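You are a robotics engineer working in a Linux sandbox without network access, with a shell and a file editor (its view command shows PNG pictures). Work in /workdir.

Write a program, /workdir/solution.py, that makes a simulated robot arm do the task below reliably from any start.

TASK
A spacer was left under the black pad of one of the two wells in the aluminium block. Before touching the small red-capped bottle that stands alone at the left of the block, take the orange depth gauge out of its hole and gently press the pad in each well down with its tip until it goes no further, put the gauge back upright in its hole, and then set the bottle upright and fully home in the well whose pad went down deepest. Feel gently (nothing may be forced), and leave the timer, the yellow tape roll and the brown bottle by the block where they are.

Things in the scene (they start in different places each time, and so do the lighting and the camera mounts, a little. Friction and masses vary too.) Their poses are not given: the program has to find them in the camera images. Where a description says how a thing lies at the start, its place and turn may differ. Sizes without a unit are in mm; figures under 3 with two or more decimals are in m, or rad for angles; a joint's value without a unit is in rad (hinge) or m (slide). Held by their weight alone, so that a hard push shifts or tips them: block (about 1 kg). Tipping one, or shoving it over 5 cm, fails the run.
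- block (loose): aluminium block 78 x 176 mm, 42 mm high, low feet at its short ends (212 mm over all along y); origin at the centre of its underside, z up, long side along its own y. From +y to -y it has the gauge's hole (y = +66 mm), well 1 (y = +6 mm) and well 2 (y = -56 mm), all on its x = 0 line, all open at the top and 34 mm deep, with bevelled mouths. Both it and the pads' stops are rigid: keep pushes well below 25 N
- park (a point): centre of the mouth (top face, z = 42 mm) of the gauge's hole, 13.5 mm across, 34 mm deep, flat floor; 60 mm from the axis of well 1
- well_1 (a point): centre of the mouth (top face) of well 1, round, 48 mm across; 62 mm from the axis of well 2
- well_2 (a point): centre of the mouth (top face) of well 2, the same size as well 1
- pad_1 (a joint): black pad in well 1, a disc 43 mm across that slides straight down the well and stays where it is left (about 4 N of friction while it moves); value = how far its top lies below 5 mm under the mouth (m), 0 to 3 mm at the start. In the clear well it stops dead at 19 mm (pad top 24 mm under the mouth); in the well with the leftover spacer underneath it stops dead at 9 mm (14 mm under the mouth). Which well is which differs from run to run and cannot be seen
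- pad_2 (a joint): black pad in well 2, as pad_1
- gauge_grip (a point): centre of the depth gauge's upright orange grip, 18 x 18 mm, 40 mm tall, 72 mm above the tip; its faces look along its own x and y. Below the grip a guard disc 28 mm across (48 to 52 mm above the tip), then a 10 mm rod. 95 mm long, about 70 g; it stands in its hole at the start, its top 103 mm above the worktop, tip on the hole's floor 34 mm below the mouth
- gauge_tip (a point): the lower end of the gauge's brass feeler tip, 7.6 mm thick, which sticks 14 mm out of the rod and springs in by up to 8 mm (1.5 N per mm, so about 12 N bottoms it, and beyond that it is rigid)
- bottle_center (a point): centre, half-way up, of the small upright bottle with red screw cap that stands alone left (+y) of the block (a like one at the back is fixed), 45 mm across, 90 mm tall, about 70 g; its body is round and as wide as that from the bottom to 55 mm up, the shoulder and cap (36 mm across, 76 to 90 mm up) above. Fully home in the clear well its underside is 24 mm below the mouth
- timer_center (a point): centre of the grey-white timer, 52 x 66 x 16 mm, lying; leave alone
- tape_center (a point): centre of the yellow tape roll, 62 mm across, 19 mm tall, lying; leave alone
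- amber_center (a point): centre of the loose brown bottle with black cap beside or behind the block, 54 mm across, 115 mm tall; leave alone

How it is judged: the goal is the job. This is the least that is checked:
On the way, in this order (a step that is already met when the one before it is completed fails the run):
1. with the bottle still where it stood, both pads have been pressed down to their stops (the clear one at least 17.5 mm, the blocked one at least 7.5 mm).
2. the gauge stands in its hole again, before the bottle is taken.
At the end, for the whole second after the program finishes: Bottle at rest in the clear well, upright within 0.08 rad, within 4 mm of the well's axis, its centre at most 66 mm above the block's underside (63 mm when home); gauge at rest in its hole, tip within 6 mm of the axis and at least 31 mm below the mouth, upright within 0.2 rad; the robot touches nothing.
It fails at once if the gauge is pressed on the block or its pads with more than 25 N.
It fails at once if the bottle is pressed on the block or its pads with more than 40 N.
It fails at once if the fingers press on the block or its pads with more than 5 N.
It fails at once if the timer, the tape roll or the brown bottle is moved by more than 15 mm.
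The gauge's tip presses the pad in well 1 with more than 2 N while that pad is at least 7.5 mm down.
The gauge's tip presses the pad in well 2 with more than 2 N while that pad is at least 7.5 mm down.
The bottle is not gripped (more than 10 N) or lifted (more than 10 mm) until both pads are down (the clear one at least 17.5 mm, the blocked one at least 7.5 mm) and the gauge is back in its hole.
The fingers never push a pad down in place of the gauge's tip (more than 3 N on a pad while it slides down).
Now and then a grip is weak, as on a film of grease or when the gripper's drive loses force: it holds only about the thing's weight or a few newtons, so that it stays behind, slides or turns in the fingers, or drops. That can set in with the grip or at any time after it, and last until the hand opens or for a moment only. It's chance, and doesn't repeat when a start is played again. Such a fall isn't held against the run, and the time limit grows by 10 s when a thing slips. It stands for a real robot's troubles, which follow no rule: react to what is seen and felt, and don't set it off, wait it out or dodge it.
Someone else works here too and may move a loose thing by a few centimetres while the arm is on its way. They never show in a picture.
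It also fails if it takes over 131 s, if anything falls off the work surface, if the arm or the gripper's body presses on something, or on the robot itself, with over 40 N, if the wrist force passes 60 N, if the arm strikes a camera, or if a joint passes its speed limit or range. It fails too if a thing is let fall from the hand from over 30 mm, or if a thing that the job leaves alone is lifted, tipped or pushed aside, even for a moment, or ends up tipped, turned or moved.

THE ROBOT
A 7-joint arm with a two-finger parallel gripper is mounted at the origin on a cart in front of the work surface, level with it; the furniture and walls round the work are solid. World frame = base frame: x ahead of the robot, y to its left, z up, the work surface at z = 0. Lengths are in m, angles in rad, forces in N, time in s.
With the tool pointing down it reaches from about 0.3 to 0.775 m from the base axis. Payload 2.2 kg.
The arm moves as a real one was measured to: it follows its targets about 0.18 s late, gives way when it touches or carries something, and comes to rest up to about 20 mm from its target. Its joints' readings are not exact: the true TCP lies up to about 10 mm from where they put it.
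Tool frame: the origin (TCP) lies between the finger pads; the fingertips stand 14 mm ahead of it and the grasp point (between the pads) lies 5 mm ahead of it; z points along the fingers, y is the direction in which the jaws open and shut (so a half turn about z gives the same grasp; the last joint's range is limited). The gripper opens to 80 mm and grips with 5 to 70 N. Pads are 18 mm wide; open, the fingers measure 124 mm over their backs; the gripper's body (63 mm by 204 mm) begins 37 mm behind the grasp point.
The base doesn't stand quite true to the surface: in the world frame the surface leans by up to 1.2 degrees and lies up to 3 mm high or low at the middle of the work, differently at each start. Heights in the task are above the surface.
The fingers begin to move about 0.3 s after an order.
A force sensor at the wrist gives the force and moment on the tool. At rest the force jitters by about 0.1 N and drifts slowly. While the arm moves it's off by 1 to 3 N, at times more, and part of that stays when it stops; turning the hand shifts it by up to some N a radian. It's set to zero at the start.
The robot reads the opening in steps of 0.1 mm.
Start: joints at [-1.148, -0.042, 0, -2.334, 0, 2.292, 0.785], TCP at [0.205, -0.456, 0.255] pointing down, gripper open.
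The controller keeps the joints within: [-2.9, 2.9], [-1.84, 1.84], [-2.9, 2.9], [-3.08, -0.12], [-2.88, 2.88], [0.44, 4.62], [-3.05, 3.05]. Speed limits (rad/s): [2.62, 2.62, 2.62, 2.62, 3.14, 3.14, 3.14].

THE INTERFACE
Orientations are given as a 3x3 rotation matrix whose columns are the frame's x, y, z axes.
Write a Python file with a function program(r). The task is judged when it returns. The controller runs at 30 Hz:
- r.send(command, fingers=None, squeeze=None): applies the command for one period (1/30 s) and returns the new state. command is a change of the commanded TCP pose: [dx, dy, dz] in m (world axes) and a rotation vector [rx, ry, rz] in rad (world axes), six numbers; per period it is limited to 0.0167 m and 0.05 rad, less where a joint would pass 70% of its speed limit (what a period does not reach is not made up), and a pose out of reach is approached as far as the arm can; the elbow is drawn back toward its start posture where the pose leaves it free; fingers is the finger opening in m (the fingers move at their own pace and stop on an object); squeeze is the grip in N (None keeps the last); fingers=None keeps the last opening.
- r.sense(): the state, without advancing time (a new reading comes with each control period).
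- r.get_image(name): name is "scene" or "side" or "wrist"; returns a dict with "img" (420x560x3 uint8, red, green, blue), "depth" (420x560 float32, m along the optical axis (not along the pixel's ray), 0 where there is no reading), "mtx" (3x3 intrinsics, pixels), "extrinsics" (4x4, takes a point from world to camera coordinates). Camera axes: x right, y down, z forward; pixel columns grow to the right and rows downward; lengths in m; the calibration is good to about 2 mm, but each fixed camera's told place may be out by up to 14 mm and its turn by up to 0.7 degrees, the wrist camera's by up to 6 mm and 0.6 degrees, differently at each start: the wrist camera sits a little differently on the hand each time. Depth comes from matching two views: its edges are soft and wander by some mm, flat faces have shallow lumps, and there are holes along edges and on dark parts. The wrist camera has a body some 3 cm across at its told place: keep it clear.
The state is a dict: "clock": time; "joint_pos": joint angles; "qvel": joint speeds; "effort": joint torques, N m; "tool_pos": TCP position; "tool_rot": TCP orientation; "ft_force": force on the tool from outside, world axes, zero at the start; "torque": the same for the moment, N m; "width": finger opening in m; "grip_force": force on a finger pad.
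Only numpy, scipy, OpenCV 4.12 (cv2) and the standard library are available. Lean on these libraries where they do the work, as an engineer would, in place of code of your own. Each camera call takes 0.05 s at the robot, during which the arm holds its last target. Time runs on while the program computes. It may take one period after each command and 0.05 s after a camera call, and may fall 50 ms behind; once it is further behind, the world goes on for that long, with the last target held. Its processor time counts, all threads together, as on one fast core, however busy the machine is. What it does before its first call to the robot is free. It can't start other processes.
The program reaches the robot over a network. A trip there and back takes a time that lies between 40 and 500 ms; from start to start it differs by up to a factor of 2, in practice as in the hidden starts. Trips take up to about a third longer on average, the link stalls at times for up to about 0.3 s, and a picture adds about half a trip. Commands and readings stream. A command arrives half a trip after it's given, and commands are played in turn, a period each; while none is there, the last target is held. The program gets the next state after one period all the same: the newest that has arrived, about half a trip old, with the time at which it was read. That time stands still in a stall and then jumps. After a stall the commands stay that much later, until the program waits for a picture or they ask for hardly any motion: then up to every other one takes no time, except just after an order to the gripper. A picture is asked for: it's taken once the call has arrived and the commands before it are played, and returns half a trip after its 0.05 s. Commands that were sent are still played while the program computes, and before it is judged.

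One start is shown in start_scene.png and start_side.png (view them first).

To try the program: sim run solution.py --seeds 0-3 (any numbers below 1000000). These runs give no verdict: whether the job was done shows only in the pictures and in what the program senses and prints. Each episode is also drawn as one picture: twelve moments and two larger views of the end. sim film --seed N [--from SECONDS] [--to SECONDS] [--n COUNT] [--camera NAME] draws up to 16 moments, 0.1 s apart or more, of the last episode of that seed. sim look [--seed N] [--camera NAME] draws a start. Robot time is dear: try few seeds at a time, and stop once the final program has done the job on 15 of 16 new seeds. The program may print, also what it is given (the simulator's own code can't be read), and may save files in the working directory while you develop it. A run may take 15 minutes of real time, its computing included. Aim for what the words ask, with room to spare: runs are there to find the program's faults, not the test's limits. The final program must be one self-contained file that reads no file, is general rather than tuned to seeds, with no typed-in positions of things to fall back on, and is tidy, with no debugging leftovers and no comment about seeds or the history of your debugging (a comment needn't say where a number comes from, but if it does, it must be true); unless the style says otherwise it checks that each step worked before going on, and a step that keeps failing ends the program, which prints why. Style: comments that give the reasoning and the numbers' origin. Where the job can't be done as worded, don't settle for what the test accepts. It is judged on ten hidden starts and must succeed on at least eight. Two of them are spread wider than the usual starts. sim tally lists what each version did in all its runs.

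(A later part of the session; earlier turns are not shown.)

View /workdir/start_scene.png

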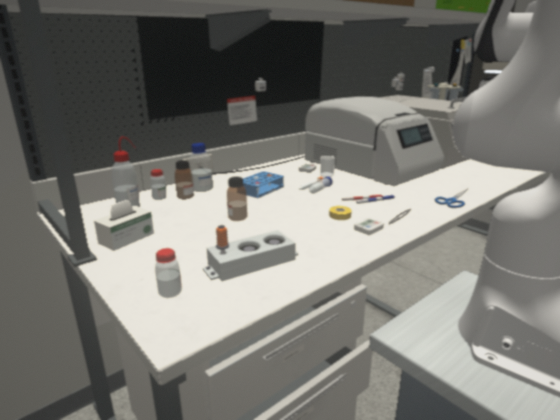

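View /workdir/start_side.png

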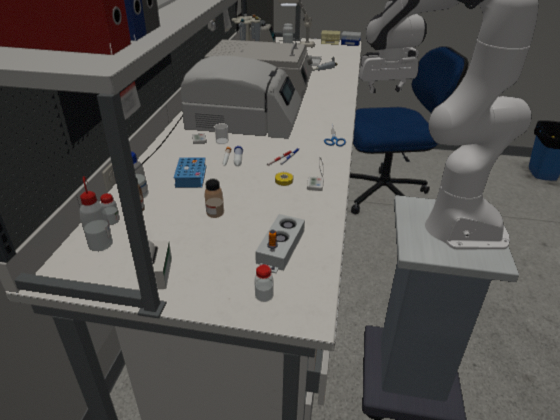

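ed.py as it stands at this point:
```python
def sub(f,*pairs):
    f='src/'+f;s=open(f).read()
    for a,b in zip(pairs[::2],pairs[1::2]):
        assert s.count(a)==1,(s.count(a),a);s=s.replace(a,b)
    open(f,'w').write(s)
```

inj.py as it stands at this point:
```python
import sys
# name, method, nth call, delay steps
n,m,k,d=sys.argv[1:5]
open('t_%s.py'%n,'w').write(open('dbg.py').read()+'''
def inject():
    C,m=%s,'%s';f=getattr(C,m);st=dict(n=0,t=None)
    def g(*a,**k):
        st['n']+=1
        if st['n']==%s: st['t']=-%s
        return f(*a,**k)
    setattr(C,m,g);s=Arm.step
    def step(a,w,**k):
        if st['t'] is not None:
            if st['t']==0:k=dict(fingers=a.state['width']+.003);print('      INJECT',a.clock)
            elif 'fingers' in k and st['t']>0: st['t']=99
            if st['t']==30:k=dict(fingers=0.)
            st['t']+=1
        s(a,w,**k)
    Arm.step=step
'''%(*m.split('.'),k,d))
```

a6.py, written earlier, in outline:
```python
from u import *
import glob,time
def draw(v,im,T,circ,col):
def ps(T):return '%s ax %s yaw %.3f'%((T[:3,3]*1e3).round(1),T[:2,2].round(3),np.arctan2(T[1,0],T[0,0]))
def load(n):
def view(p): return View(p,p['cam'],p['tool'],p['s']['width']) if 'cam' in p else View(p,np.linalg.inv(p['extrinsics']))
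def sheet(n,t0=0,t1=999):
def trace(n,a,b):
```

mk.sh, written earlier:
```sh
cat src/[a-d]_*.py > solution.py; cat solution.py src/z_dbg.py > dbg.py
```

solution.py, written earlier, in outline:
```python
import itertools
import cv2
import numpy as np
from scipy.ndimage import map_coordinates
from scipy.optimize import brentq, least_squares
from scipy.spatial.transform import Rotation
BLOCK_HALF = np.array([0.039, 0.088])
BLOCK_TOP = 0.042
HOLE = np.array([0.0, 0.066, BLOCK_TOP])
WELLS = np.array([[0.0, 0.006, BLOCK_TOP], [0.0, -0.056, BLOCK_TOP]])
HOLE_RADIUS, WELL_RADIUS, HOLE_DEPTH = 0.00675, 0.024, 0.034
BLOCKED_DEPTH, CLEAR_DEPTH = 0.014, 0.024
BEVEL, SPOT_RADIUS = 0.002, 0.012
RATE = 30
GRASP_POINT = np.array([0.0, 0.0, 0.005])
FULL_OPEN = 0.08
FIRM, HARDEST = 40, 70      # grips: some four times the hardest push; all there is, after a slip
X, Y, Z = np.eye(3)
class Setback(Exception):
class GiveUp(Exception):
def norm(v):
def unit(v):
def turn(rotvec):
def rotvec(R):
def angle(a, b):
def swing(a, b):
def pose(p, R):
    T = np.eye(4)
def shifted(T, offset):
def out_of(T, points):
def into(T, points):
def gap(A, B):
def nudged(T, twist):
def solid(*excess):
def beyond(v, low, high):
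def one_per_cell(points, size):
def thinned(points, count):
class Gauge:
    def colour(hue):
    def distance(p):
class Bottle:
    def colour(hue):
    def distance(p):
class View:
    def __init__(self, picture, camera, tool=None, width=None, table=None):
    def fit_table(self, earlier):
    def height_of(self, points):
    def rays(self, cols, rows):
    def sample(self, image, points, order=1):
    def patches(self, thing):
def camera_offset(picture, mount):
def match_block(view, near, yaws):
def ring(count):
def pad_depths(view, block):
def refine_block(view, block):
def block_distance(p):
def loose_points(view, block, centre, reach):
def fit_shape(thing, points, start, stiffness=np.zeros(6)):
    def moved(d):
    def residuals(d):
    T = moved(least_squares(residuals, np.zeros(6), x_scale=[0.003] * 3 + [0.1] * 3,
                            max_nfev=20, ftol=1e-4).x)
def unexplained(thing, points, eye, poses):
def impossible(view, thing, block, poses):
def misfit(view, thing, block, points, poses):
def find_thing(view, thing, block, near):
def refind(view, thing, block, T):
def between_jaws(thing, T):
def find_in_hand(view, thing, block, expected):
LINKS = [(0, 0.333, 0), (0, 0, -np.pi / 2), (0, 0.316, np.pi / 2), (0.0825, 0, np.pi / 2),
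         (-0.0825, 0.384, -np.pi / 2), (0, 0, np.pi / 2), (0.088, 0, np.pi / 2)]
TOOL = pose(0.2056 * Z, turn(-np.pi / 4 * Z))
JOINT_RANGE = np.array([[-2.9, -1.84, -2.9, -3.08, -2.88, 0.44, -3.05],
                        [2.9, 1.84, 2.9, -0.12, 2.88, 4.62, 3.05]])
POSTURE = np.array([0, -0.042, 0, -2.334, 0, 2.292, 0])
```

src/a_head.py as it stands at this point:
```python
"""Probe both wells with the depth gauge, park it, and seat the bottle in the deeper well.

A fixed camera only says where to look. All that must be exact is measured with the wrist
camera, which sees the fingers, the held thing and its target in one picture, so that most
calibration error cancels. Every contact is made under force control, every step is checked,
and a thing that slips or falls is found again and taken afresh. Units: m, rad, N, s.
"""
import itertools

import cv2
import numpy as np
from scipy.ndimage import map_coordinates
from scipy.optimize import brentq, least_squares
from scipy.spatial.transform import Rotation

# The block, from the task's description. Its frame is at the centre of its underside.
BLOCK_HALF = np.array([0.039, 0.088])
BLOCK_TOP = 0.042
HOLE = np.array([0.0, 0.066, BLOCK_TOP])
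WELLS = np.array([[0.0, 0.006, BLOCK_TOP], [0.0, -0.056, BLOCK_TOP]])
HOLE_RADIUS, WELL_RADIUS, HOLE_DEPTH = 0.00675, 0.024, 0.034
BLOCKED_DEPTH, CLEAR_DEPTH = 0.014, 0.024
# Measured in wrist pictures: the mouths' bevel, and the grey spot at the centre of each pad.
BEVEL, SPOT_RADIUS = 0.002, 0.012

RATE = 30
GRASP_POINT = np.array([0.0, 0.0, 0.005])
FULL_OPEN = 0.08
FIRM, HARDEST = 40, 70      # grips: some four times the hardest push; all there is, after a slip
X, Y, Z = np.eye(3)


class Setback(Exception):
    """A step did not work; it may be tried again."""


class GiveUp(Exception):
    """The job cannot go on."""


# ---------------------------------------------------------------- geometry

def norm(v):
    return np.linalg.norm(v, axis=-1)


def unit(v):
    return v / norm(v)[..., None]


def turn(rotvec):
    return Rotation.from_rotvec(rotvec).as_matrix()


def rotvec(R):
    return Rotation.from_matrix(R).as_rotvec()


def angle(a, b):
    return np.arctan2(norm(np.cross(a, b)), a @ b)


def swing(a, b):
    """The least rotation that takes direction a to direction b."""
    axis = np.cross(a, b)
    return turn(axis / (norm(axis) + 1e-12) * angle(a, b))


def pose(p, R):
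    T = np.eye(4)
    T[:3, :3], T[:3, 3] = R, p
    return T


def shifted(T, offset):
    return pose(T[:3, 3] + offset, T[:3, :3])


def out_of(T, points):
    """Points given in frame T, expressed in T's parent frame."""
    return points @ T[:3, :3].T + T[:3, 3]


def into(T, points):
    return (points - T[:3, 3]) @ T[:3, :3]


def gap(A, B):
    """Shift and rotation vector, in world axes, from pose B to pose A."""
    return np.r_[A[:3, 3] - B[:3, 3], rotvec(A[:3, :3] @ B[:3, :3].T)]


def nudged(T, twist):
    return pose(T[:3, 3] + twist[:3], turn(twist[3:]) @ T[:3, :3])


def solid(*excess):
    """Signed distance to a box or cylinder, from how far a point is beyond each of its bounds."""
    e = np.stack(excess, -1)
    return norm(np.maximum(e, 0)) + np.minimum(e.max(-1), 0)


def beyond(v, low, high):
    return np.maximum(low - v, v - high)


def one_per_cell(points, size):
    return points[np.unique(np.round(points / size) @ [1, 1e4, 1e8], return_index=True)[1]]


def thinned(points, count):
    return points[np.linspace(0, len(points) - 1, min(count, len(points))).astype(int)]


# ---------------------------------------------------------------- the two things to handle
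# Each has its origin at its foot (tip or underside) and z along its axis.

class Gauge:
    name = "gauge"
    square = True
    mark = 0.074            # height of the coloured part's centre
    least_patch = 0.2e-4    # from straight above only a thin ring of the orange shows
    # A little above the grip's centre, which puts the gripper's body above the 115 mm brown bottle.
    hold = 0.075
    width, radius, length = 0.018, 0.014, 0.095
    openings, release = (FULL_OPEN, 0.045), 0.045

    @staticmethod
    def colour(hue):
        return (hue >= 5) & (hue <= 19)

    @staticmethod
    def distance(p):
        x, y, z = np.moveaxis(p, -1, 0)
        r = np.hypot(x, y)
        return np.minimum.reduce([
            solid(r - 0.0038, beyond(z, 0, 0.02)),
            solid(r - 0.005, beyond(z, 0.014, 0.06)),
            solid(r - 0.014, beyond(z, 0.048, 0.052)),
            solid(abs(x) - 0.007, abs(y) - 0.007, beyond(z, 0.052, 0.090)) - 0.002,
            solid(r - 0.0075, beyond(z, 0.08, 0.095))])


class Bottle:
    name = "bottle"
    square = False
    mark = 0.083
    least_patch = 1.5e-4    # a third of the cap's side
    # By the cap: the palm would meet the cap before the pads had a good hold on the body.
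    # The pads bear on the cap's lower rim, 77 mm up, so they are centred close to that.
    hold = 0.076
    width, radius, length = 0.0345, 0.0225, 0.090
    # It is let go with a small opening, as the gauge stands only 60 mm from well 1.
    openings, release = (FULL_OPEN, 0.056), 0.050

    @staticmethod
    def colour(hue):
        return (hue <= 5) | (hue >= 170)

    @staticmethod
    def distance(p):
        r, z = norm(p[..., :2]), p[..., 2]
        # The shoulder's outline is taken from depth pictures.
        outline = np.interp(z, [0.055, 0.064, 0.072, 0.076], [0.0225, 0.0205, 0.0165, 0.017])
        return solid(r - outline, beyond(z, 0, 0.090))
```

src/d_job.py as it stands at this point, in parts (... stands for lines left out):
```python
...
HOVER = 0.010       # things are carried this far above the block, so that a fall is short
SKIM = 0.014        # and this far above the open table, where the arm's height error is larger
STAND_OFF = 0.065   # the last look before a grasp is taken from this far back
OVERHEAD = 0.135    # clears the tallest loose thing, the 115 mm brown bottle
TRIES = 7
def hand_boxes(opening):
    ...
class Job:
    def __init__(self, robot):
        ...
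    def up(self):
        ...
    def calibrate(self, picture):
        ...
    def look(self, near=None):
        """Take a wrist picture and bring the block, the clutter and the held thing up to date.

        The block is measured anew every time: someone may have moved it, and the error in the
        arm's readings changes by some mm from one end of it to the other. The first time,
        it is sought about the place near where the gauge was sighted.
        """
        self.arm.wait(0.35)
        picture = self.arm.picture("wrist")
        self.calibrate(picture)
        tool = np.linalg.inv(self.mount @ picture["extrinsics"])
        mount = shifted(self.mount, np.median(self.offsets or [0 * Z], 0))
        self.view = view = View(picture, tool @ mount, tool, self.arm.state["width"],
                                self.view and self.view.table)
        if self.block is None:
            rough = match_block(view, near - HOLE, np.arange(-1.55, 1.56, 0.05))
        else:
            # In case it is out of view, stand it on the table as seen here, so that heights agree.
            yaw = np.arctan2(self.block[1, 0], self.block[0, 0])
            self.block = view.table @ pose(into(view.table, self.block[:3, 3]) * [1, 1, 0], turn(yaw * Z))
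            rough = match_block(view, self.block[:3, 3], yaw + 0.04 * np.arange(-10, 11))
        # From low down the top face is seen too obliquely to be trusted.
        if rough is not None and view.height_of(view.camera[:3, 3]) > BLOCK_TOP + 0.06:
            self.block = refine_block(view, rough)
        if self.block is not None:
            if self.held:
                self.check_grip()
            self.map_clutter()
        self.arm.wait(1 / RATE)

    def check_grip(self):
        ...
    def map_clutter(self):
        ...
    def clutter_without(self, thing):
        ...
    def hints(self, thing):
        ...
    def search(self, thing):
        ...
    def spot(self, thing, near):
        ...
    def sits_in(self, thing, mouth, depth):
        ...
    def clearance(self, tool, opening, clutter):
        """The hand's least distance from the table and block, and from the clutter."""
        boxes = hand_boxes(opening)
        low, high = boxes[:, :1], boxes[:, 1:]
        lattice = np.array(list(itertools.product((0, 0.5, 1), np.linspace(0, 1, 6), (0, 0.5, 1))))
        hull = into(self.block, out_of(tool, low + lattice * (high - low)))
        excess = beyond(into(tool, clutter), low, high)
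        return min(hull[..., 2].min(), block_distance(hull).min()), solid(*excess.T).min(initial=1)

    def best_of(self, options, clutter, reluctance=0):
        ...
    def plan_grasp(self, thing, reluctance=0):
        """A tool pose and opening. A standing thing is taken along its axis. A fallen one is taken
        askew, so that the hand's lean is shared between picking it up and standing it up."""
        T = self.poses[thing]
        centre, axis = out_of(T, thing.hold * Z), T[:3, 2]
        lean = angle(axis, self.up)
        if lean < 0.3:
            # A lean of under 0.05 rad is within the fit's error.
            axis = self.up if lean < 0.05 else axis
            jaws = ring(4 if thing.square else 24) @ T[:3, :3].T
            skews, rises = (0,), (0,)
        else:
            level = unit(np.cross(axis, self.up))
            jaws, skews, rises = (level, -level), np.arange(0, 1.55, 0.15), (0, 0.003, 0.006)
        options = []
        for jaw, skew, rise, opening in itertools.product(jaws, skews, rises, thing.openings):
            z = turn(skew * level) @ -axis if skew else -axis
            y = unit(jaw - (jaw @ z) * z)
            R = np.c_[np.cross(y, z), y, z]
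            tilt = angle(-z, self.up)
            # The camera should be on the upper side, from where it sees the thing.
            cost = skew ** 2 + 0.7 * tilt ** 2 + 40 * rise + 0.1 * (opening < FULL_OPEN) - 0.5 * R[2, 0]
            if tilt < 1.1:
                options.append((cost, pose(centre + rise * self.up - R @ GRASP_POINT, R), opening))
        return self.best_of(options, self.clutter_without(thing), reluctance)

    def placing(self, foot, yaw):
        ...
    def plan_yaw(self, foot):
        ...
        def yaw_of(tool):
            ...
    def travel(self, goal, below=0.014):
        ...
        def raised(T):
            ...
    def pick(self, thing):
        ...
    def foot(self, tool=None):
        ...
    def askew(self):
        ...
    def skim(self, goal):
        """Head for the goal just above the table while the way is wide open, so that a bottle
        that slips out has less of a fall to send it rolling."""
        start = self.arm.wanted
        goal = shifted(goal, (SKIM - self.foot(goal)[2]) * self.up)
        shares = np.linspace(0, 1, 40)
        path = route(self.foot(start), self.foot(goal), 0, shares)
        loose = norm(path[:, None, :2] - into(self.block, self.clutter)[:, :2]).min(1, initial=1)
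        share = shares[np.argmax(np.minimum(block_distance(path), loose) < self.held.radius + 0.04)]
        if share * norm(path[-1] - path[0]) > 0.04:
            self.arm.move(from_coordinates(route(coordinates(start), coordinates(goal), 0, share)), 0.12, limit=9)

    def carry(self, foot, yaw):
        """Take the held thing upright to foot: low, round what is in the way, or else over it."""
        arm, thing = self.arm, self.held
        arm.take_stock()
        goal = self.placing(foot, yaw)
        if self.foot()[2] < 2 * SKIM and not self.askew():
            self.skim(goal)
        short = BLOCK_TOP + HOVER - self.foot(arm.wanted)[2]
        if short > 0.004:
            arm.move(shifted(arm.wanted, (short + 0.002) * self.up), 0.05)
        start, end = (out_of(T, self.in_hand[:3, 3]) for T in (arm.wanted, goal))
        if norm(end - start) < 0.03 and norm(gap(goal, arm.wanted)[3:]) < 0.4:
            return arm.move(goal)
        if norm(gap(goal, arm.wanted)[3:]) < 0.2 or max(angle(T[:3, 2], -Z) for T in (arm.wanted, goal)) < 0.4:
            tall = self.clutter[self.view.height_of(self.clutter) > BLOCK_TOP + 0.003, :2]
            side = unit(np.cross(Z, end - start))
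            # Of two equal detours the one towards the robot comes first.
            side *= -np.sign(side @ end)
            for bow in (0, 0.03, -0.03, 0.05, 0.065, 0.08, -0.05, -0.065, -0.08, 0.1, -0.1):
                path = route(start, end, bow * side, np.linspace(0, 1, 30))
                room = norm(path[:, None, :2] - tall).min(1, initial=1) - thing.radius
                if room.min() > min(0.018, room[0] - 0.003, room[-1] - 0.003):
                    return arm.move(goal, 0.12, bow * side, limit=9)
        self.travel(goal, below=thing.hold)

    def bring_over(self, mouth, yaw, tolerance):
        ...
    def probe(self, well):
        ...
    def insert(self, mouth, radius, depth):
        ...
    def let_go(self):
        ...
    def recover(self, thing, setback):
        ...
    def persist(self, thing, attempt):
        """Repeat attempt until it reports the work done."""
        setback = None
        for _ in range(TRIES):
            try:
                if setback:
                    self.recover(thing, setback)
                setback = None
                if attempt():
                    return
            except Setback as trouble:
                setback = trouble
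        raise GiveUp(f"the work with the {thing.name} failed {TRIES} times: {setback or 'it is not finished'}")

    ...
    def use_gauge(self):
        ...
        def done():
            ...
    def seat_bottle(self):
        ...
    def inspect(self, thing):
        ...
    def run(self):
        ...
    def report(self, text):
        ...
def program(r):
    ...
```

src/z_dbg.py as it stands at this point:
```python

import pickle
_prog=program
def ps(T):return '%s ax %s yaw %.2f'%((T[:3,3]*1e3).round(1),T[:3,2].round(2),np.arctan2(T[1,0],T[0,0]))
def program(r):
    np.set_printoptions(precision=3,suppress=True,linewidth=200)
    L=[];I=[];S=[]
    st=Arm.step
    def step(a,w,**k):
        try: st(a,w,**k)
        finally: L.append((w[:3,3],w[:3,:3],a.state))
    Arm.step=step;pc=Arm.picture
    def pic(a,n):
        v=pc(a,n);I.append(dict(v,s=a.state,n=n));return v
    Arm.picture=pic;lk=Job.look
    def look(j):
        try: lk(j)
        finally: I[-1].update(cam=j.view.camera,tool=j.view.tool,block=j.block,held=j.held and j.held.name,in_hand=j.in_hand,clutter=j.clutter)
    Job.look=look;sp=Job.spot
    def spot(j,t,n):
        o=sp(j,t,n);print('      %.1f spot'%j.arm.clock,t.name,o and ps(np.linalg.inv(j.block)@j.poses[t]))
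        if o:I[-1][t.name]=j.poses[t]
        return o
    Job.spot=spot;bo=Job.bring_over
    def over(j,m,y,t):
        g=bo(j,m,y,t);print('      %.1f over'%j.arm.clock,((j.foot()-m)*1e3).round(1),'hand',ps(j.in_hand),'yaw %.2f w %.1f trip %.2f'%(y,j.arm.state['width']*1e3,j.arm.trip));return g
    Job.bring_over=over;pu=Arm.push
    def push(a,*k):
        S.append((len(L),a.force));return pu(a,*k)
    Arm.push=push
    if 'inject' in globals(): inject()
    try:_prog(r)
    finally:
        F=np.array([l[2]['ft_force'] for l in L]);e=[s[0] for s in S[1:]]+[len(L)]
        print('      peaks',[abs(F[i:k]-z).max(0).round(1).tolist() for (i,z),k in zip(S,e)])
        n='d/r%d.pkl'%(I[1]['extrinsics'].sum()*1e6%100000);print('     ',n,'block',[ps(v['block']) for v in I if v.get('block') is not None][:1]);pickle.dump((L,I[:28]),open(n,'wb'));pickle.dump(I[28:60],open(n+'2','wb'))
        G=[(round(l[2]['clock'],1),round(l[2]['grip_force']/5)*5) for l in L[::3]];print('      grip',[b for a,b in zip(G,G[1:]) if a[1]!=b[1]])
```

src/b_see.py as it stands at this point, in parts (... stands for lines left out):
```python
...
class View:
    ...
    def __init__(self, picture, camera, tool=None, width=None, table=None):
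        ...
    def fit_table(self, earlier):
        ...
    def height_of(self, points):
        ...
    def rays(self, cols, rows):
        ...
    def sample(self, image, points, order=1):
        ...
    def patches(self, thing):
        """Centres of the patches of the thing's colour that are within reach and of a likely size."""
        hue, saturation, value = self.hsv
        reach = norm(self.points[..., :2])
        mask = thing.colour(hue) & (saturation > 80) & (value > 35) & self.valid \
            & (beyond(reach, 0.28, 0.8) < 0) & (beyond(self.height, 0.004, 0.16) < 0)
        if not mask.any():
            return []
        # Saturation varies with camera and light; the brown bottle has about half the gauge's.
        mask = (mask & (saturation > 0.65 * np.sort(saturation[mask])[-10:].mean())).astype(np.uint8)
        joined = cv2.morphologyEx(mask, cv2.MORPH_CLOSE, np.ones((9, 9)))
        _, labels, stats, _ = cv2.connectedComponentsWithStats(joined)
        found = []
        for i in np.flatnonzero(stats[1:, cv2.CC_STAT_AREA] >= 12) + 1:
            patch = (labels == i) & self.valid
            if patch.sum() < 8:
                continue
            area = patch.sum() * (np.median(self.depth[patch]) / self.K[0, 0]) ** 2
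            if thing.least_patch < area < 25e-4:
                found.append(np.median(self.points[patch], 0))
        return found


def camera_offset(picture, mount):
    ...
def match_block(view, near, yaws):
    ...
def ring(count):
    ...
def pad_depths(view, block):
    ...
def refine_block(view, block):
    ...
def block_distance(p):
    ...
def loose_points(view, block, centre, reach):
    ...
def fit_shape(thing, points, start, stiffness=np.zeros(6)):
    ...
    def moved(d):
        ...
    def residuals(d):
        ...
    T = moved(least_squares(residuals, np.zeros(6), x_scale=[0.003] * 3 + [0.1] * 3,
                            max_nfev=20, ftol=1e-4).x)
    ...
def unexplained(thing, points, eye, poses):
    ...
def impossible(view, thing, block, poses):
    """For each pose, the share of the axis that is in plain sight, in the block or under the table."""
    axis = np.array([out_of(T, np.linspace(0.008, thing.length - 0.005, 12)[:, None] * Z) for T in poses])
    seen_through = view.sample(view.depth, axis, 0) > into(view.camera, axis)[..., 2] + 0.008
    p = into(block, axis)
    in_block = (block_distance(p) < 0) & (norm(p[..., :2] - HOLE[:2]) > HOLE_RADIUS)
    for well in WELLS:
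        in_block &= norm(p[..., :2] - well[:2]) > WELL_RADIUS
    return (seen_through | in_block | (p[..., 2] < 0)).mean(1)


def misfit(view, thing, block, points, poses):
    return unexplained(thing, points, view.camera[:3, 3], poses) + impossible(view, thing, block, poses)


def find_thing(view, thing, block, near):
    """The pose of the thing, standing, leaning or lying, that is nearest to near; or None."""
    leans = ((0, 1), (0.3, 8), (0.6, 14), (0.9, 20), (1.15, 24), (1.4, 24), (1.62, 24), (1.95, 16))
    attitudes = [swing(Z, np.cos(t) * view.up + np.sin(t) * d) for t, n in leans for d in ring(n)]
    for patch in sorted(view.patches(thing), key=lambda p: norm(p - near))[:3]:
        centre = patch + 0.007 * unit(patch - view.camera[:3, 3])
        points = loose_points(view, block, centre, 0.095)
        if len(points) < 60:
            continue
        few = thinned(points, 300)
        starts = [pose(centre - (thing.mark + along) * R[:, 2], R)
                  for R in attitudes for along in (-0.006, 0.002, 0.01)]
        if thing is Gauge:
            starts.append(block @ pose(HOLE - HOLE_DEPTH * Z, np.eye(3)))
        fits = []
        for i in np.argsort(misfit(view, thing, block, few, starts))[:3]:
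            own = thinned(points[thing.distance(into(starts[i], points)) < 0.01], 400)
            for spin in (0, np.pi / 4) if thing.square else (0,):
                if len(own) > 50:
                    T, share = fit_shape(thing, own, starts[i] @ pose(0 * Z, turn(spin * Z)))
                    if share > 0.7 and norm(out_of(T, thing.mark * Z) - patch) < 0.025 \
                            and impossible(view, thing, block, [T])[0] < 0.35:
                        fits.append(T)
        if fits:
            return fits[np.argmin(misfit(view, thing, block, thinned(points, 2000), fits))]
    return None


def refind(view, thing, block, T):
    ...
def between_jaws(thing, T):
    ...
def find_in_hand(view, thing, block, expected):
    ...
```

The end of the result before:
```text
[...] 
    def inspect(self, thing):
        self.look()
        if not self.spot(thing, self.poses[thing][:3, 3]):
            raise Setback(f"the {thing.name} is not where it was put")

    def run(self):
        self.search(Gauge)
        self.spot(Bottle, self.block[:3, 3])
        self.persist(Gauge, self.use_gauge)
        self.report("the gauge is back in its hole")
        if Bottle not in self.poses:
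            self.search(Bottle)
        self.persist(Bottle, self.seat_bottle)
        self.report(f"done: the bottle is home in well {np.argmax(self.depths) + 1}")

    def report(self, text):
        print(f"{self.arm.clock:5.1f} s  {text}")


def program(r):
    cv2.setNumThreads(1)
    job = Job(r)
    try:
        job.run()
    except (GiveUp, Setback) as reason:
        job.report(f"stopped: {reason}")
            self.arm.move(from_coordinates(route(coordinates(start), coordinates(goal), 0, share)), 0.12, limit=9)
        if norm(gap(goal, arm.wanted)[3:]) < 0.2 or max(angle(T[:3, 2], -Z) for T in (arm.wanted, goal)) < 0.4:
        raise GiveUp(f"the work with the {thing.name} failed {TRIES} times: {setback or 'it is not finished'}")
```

```bash
cd /workdir; python3 - <<'E'
from ed import sub
sub('a_head.py',"    openings, release = (FULL_OPEN, 0.045), 0.045","    # Jaw openings for the approach, preferred first; narrow, as the bottle may stand close by.\n    openings, release = (0.05, 0.036), 0.045")
sub('d_job.py',"            cost = skew ** 2 + 0.7 * tilt ** 2 + 40 * rise + 0.1 * (opening < FULL_OPEN) - 0.5 * R[2, 0]","            cost = skew ** 2 + 0.7 * tilt ** 2 + 40 * rise + 0.1 * thing.openings.index(opening) - 0.5 * R[2, 0]",
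'''        excess = beyond(into(tool, clutter), low, high)
        return min(hull[..., 2].min(), block_distance(hull).min()), solid(*excess.T).min(initial=1)''','''
        def distance(points):
            return solid(*beyond(into(tool, points), low, high).T).min(initial=1)

        # The block's top edges could pass between the lattice points, so they are tested too.
        edges = np.clip(1.5 * ring(100), -1, 1) * np.r_[BLOCK_HALF, 0] + BLOCK_TOP * Z
        fixed = min(hull[..., 2].min(), block_distance(hull).min(), distance(out_of(self.block, edges)))
        return fixed, distance(clutter)''',
"            self.arm.move(from_coordinates(route(coordinates(start), coordinates(goal), 0, share)), 0.12, limit=9)","            stop = from_coordinates(route(coordinates(start), coordinates(goal), 0, share))\n            self.arm.move(stop, 0.12, limit=9)",
"        if norm(end - start) < 0.03 and norm(gap(goal, arm.wanted)[3:]) < 0.4:","        turning = norm(gap(goal, arm.wanted)[3:])\n        if norm(end - start) < 0.03 and turning < 0.4:","if norm(gap(goal, arm.wanted)[3:]) < 0.2 or","if turning < 0.2 or",
'''f"the work with the {thing.name} failed {TRIES} times: {setback or 'it is not finished'}"''','''f"{TRIES} tries with the {thing.name} failed: {setback or 'it is not finished'}"''',
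'''to the other. The first time,
        it is sought about the place near where the gauge was sighted.''','''to the other. The first time it is
        sought round near, the place where the gauge was sighted.''')
E
sh mk.sh; rm d/r*; python3 inj.py b Job.carry 2 8; sim run t_b.py --seeds 25; sim run dbg.py --seeds 26-27
```

```text
seed 25: stopped at 3.73 s: the program stopped with an error, or used up its computing time (3.73 s)
  peaks (forces smoothed over 0.04 s; joint_speed as a share of its limit): {'wrist_N': 0.89, 'joint_speed': 0.24}
  printed:
    Traceback (most recent call last):
      File "/workdir/t_b.py", line 1301, in program
        try:_prog(r)
            ~~~~~^^^
      File "/workdir/t_b.py", line 1267, in program
        job.run()
        ~~~~~~~^^
      File "/workdir/t_b.py", line 1250, in run
        self.search(Gauge)
        ~~~~~~~~~~~^^^^^^^
      File "/workdir/t_b.py", line 900, in search
        self.look(hint)
        ~~~~~~~~~^^^^^^
    TypeError: program.<locals>.look() takes 1 positional argument but 2 were given
          peaks []
          d/r71100.pkl block []
          grip []
seed 25 drawn, picture: /workdir/pics/film_43_25.png
1 run
seed 26: stopped at 3.35 s: the program stopped with an error, or used up its computing time (3.35 s)
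  peaks (forces smoothed over 0.04 s; joint_speed as a share of its limit): {'wrist_N': 0.96, 'joint_speed': 0.27}
  printed:
    Traceback (most recent call last):
      File "/workdir/dbg.py", line 1301, in program
        try:_prog(r)
            ~~~~~^^^
      File "/workdir/dbg.py", line 1267, in program
        job.run()
        ~~~~~~~^^
      File "/workdir/dbg.py", line 1250, in run
        self.search(Gauge)
        ~~~~~~~~~~~^^^^^^^
      File "/workdir/dbg.py", line 900, in search
        self.look(hint)
        ~~~~~~~~~^^^^^^
    TypeError: program.<locals>.look() takes 1 positional argument but 2 were given
          peaks []
          d/r25388.pkl block []
          grip []
seed 27: stopped at 3.48 s: the program stopped with an error, or used up its computing time (3.48 s)
  peaks (forces smoothed over 0.04 s; joint_speed as a share of its limit): {'wrist_N': 1.02, 'joint_speed': 0.25}
  printed:
    Traceback (most recent call last):
      File "/workdir/dbg.py", line 1301, in program
        try:_prog(r)
            ~~~~~^^^
      File "/workdir/dbg.py", line 1267, in program
        job.run()
        ~~~~~~~^^
      File "/workdir/dbg.py", line 1250, in run
        self.search(Gauge)
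        ~~~~~~~~~~~^^^^^^^
      File "/workdir/dbg.py", line 900, in search
        self.look(hint)
        ~~~~~~~~~^^^^^^
    TypeError: program.<locals>.look() takes 1 positional argument but 2 were given
          peaks []
          d/r35075.pkl block []
          grip []
seed 26 drawn, picture: /workdir/pics/film_45_26.png
seed 27 drawn, picture: /workdir/pics/film_45_27.png
2 run
```

```bash
cd /workdir; sed -i 's/def look(j):/def look(j,*a):/; s/try: lk(j)/try: lk(j,*a)/' src/z_dbg.py; sh mk.sh; python3 inj.py b Job.carry 2 8; sim run t_b.py --seeds 25; sim run dbg.py --seeds 26-27
```

```text
seed 25: ran (58.68 s, 6.05 s of it while the program computed)
  peaks (forces smoothed over 0.04 s; joint_speed as a share of its limit): {'wrist_N': 8.52, 'joint_speed': 0.26}
  printed:
          4.7 spot gauge [-0.4 68.7  7.2] ax [-0.   -0.05  1.  ] yaw 0.24
          4.7 spot bottle [  6.1 252.6  -0.7] ax [-0.01 -0.01  1.  ] yaw 0.07
          7.2 spot gauge [ 0.4 66.4  7.4] ax [-0.   -0.01  1.  ] yaw 0.06
     14.3 s  holding the gauge
          16.2 over [ 3.9 -2.8  9.6] hand [ 0.9 -1.1 79.7] ax [-0.  0. -1.] yaw -0.00 yaw -0.00 w 17.8 trip 0.44
     22.5 s  well 1: 8.0 N, pad felt 24.8 mm and seen 23.7 mm down
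          INJECT 22.7917
     24.3 s  the gauge has slid 18 mm and turned 0.02 rad
     25.6 s  it slipped out of the fingers
          29.1 spot gauge [ -21.3 -173.3    6.4] ax [0.72 0.69 0.09] yaw -0.25
          31.5 spot gauge [ -61.  -197.7    1.7] ax [0.75 0.64 0.14] yaw 0.76
     31.5 s  there is no room for the hand
          34.2 spot gauge [  48.1 -104.8   19.8] ax [-0.72 -0.68 -0.12] yaw -2.91
          36.5 spot gauge [  47.7 -107.    19.6] ax [-0.76 -0.64 -0.11] yaw -2.23
     36.5 s  there is no room for the hand
          39.5 spot gauge [ -57.1 -202.9    1.8] ax [0.69 0.71 0.14] yaw 0.72
          41.7 spot gauge [  47.1 -107.    19.3] ax [-0.75 -0.65 -0.11] yaw -2.97
     41.7 s  there is no room for the hand
          44.6 spot gauge [ -63.5 -194.1    4. ] ax [0.81 0.57 0.11] yaw 1.11
          46.8 spot gauge [ -55.9 -203.6    3.1] ax [0.73 0.67 0.12] yaw 1.10
     46.8 s  there is no room for the hand
          49.7 spot gauge [ -56.9 -203.2    3.1] ax [0.68 0.72 0.12] yaw 0.44
          51.8 spot gauge [  47.8 -105.6   19.2] ax [-0.74 -0.66 -0.11] yaw -2.61
     51.8 s  there is no room for the hand
          54.6 spot gauge [ -59.8 -197.1    4.2] ax [0.8  0.59 0.1 ] yaw 1.21
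          56.7 spot gauge [ -59.2 -201.2    2.9] ax [0.76 0.64 0.12] yaw 1.15
     56.7 s  stopped: 7 tries with the gauge failed: there is no room for the hand
          peaks [[2.5, 1.8, 9.1]]
          d/r71100.pkl block ['[573.6 -14.    8.3] ax [-0.01  0.02  1.  ] yaw -0.07']
          grip [(11.5, 40), (24.6, 0)]
seed 25 drawn, picture: /workdir/pics/film_46_25.png
1 run
seed 26: ran (76.33 s, 3.16 s of it while the program computed)
  peaks (forces smoothed over 0.04 s; joint_speed as a share of its limit): {'wrist_N': 8.89, 'joint_speed': 0.36}
  printed:
          4.3 spot gauge [-0.9 64.9  7.4] ax [-0.03  0.    1.  ] yaw -0.08
          4.3 spot bottle False
          6.8 spot gauge [ 0.  66.9  7.4] ax [-0.  0.  1.] yaw 0.03
     13.8 s  holding the gauge
          15.7 over [-0.5 -2.6 11.5] hand [ 1.2 -0.3 80.8] ax [-0.  0. -1.] yaw -0.00 yaw 0.20 w 17.8 trip 0.40
     20.7 s  well 1: 8.1 N, pad felt 15.1 mm and seen 13.7 mm down
          22.6 over [-0.2 -2.4 10.7] hand [ 1.1 -0.3 80.8] ax [ 0.  0. -1.] yaw 0.00 yaw 0.20 w 17.8 trip 0.39
     29.0 s  well 2: 8.1 N, pad felt 24.8 mm and seen 23.7 mm down
          34.6 over [-0.2 -0.2 10.6] hand [ 1.  -0.2 80.8] ax [ 0.  0. -1.] yaw 0.00 yaw 0.20 w 17.8 trip 0.42
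          43.0 spot gauge [ 1.4 66.2  7.4] ax [ 0.01 -0.02  1.  ] yaw 1.55
     43.0 s  the gauge is back in its hole
          46.5 spot bottle [  6.7 423.9  -0.7] ax [-0.01 -0.01  1.  ] yaw -0.18
          48.7 spot bottle [  4.2 423.3  -0.6] ax [ 0.01 -0.02  1.  ] yaw -0.18
     54.4 s  the grip is weak; gripping again
     58.1 s  holding the bottle
          67.1 over [1.2 0.2 9.6] hand [-1.6 -0.7 82.5] ax [ 0.02  0.01 -1.  ] yaw -0.00 yaw -0.00 w 33.8 trip 0.40
          74.7 spot bottle [  0.1 -55.2  17.3] ax [ 0.   -0.02  1.  ] yaw -0.16
     74.7 s  done: the bottle is home in well 2
          peaks [[2.4, 1.4, 9.4], [2.7, 2.1, 9.3], [1.7, 2.5, 8.1], [1.4, 0.8, 9.6]]
          d/r25388.pkl block ['[529.3 -65.    6.8] ax [-0.01  0.02  1.  ] yaw 0.14']
          grip [(11.0, 25), (11.1, 40), (40.6, 15), (40.7, 0), (54.0, 40), (54.2, 10), (55.1, 0), (56.1, 40), (72.3, 20), (72.4, 0)]
seed 27: ran (75.58 s, 2.89 s of it while the program computed)
  peaks (forces smoothed over 0.04 s; joint_speed as a share of its limit): {'wrist_N': 11.5, 'joint_speed': 0.33}; upsets: ['bottle was moved 32 mm at 46.3 s']
  printed:
          4.5 spot gauge [-5.1 62.2  8.1] ax [0.04 0.04 1.  ] yaw 0.36
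          4.5 spot bottle False
          7.0 spot gauge [ 0.  66.2  7.9] ax [ 0. -0.  1.] yaw 0.16
     15.3 s  holding the gauge
          17.4 over [-0.8 -3.3 11.8] hand [ 0.6 -0.1 80.5] ax [ 0.01  0.   -1.  ] yaw -0.00 yaw 0.08 w 17.8 trip 0.48
     23.7 s  well 1: 8.4 N, pad felt 24.4 mm and seen 23.8 mm down
          25.8 over [ 0.4 -3.1 11.5] hand [ 0.7 -0.  80.5] ax [ 0.01  0.   -1.  ] yaw -0.00 yaw 0.08 w 17.8 trip 0.49
     31.1 s  well 2: 8.3 N, pad felt 14.2 mm and seen 13.8 mm down
          34.8 over [-0.7 -0.4 10.2] hand [ 0.6 -0.1 80.5] ax [ 0.01  0.   -1.  ] yaw -0.00 yaw 0.08 w 17.8 trip 0.49
          43.7 spot gauge [ 1.  66.1  7.8] ax [ 0.   -0.01  1.  ] yaw 0.16
     43.7 s  the gauge is back in its hole
          47.7 spot bottle [-139.7  478.1   -0.2] ax [-0.   -0.01  1.  ] yaw 0.08
          50.0 spot bottle [-144.   479.2   -0.1] ax [0.02 0.01 1.  ] yaw 0.09
     57.5 s  holding the bottle
          65.7 over [ 0.1  1.5 10.2] hand [-2.3  0.9 81. ] ax [ 0.03 -0.01 -1.  ] yaw -0.00 yaw 0.53 w 34.6 trip 0.48
          73.8 spot bottle [ 2.4  7.2 17.9] ax [0.01 0.02 1.  ] yaw 0.06
     73.8 s  done: the bottle is home in well 1
          peaks [[3.3, 1.9, 10.1], [2.8, 1.6, 9.5], [1.9, 2.3, 9.2], [2.9, 1.3, 11.5]]
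          d/r35075.pkl block ['[ 571.2 -130.2    9. ] ax [-0.04  0.02  1.  ] yaw -0.10']
          grip [(12.7, 40), (41.4, 0), (55.4, 35), (71.5, 10), (71.6, 0)]
seed 26 drawn, picture: /workdir/pics/film_48_26.png
seed 27 drawn, picture: /workdir/pics/film_48_27.png
2 run
```

```bash
cd /workdir; python3 - <<'E'
from ed import sub
sub('b_see.py',"    p = into(block, axis)\n","    seen_through |= abs(view.sample(view.height, axis, 0)) < 0.003\n    p = into(block, axis)\n","that is in plain sight,","that is seen to be empty,")
E
sh mk.sh; python3 - <<'E'
from a6 import *
import solution as S,types
L,I=load(71100);sheet(71100,28,37)
for p in I:
    if p['s']['clock']>28:
        v=view(p);T=find_thing(v,Gauge,p['block'],p['tool'][:3,3]);print(T is not None and ps(np.linalg.inv(p['block'])@T))
j=S.Job.__new__(S.Job);j.view=v;j.block=p['block'];j.clutter=p['clutter'];j.poses={S.Gauge:T};j.arm=types.SimpleNamespace(wanted=p['tool'],state=p['s']);c=j.clearance;R=[]
def cl(*a):
    o=c(*a);R.append((min(o),*o,a[1],a[0][2,0]));return o
j.clearance=cl
try:print(j.plan_grasp(S.Gauge))
except S.Setback as e:print(e,np.array(sorted(R)[-5:]))
E
```

View /workdir/w.png

```text
[ -21.3 -173.3    6.4] ax [0.717 0.692] yaw -0.252
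[  43.5 -106.1   19.5] ax [-0.713 -0.691] yaw -1.873
[152.  -18.1   5.1] ax [0.003 0.163] yaw 1.672
[  43.9 -107.4   19.6] ax [-0.719 -0.684] yaw -1.738
[  43.3 -107.9   19.6] ax [-0.745 -0.656] yaw -2.312
[  46.8 -106.5   19.3] ax [-0.747 -0.656] yaw -2.922
[  44.3 -106.5   19. ] ax [-0.738 -0.665] yaw -0.841
[  43.9 -105.7   19.9] ax [-0.693 -0.711] yaw -1.991
[  44.6 -107.6   19. ] ax [-0.734 -0.671] yaw -1.773
[  47.3 -106.    19.1] ax [-0.743 -0.66 ] yaw -0.848
[  46.6 -106.2   19.6] ax [-0.725 -0.679] yaw -0.819
[  43.6 -106.3   19.2] ax [-0.727 -0.677] yaw -0.825
there is no room for the hand [[-0.0049  0.0062 -0.0049  0.05    0.1645]
 [-0.0049  0.0032 -0.0049  0.05   -0.1645]
 [-0.0049  0.0032 -0.0049  0.05    0.1645]
 [-0.0049  0.0002 -0.0049  0.05   -0.1645]
 [-0.0049  0.0002 -0.0049  0.05    0.1645]]
```

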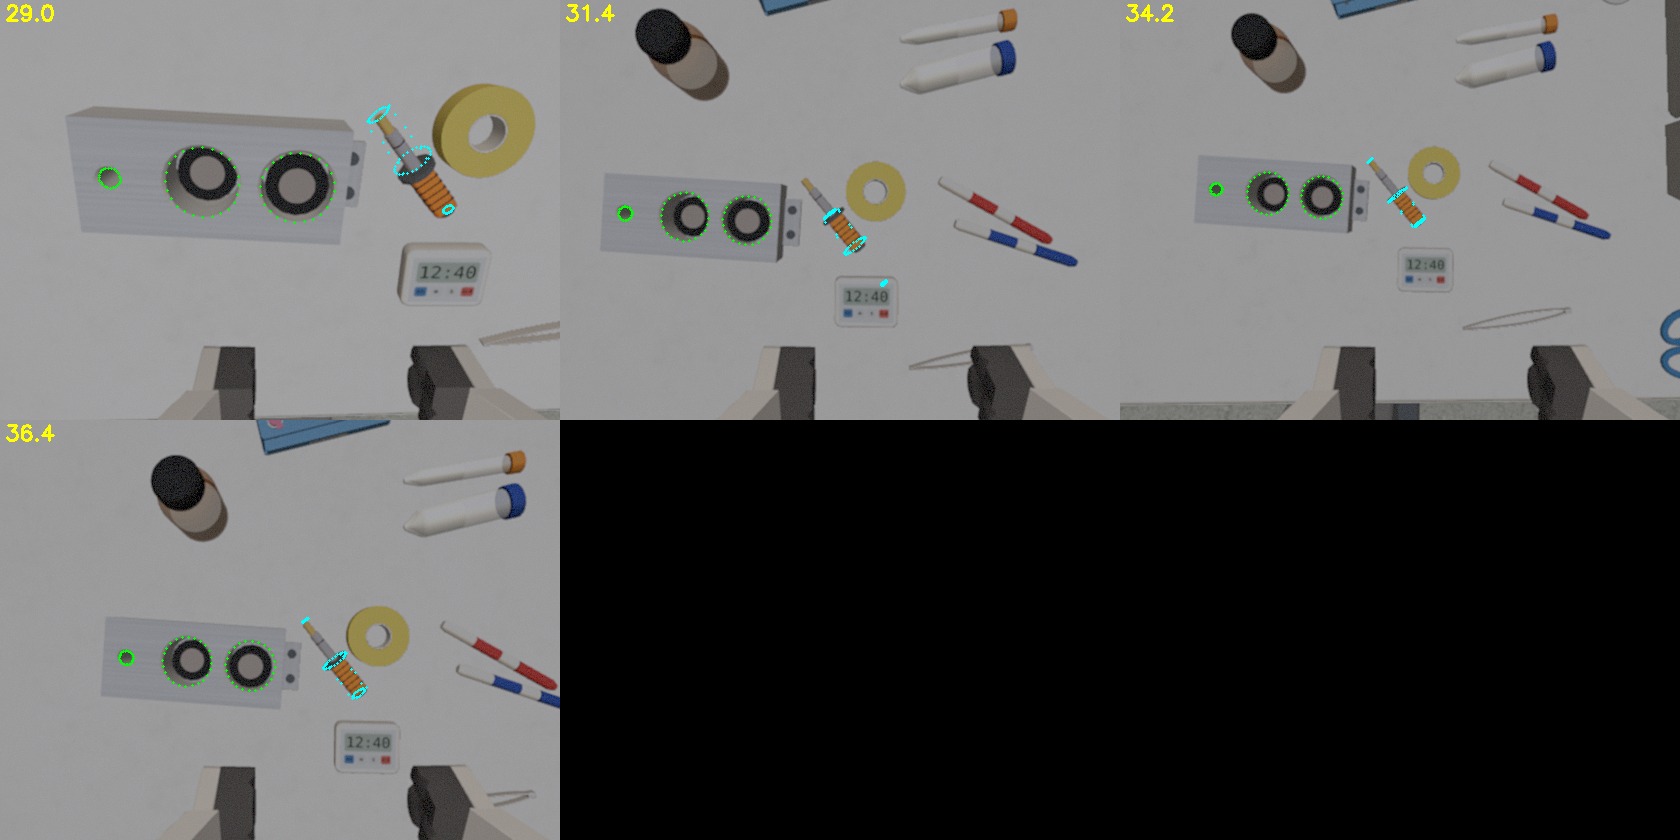

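```bash
cd /workdir; python3 - <<'E'
from ed import sub
sub('b_see.py','''                    if share > 0.7 and norm(out_of(T, thing.mark * Z) - patch) < 0.025 \\
                            and impossible(view, thing, block, [T])[0] < 0.35:
''','''                    if share > 0.7 and credible(view, thing, block, T, patch):
''','''def find_thing(''','''def credible(view, thing, block, T, patch):
    """Whether a fit has its colour where that was seen, and is a pose in which the thing could rest."""
    on_its_tip = thing is Gauge and angle(T[:3, 2], view.up) < 0.4 \\
        and norm(into(block, T[:3, 3])[:2] - HOLE[:2]) > 0.03
    return not on_its_tip and norm(out_of(T, thing.mark * Z) - patch) < 0.025 \\
        and impossible(view, thing, block, [T])[0] < 0.35


def find_thing(''','''                found.append(np.median(self.points[patch], 0))
        return found''','''                found.append((area, np.median(self.points[patch], 0)))
        # Of close neighbours only the largest counts: in some light the gauge's brass looks orange.
        return [p for area, p in found if not any(a > area and norm(p - q) < 0.08 for a, q in found)]''')
sub('a_head.py',"(hue <= 19)","(hue <= 17)")
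E
sh mk.sh; python3 - <<'E'
from a6 import *
for n in (71100,25388,35075):
  L,I=load(n);print(view(I[1]).patches(Gauge))
  for p in I[2:]:
    if 'gauge' in p:
        v=view(p);T=find_thing(v,Gauge,p['block'],p['tool'][:3,3]);h,s,_=v.hsv;m=(s>90)&(norm(v.points-out_of(p['gauge'],.074*Z))<.025)
        print(T is not None and ps(np.linalg.inv(p['block'])@T),np.percentile(h[m],[10,50,90]))
for f in ['d/p1.pkl']+glob.glob('d/p3*'):
    for p in pickle.load(open(f,'rb'))[1]:
        if p['n']!='wrist':print(view(p).patches(Gauge))
E
```

```text
[array([0.5554, 0.0699, 0.0797])]
[-0.4 68.7  7.2] ax [-0.005 -0.048] yaw 0.241 [ 7. 11. 13.]
[ 0.4 66.4  7.4] ax [-0.004 -0.007] yaw 0.058 [ 9. 11. 13.]
False [19. 20. 21.]
[  43.5 -106.1   19.5] ax [-0.713 -0.691] yaw -1.873 [10. 13. 13.]
False [10. 13. 13.]
[  43.9 -107.4   19.6] ax [-0.719 -0.684] yaw -1.738 [10. 13. 13.]
[  43.3 -107.9   19.6] ax [-0.745 -0.656] yaw -2.312 [10. 13. 13.]
[  46.8 -106.5   19.3] ax [-0.747 -0.656] yaw -2.922 [10. 13. 13.]
[  44.3 -106.5   19. ] ax [-0.738 -0.665] yaw -0.841 [10. 13. 23.]
[  43.9 -105.7   19.9] ax [-0.693 -0.711] yaw -1.991 [11. 13. 24.]
[  44.6 -107.6   19. ] ax [-0.734 -0.671] yaw -1.773 [10. 13. 13.]
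[  47.3 -106.    19.1] ax [-0.743 -0.66 ] yaw -0.848 [10. 13. 13.]
[  46.6 -106.2   19.6] ax [-0.725 -0.679] yaw -0.819 [10. 13. 13.]
[  43.6 -106.3   19.2] ax [-0.727 -0.677] yaw -0.825 [10. 13. 24.]
[array([ 0.6527, -0.0449,  0.0781]), array([0.51  , 0.0167, 0.076 ])]
[-0.9 64.9  7.4] ax [-0.029  0.005] yaw -0.080 [ 9. 12. 16.]
[ 0.  66.9  7.4] ax [-0.001  0.003] yaw 0.028 [10. 12. 14.]
[ 1.4 66.2  7.4] ax [ 0.011 -0.016] yaw 1.551 [10. 12. 14.]
[array([ 0.5474, -0.0502,  0.0756])]
[-5.1 62.2  8.1] ax [0.043 0.036] yaw 0.362 [ 8. 11. 12.]
[ 0.  66.2  7.9] ax [ 0.002 -0.004] yaw 0.162 [10. 12. 12.]
[ 1.  66.1  7.8] ax [ 0.005 -0.01 ] yaw 0.155 [ 9. 11. 12.]
[array([0.5214, 0.0846, 0.0662])]
[array([0.5108, 0.0727, 0.0849])]
[array([0.5209, 0.1723, 0.0691])]
[array([0.399 , 0.1639, 0.0824])]
```

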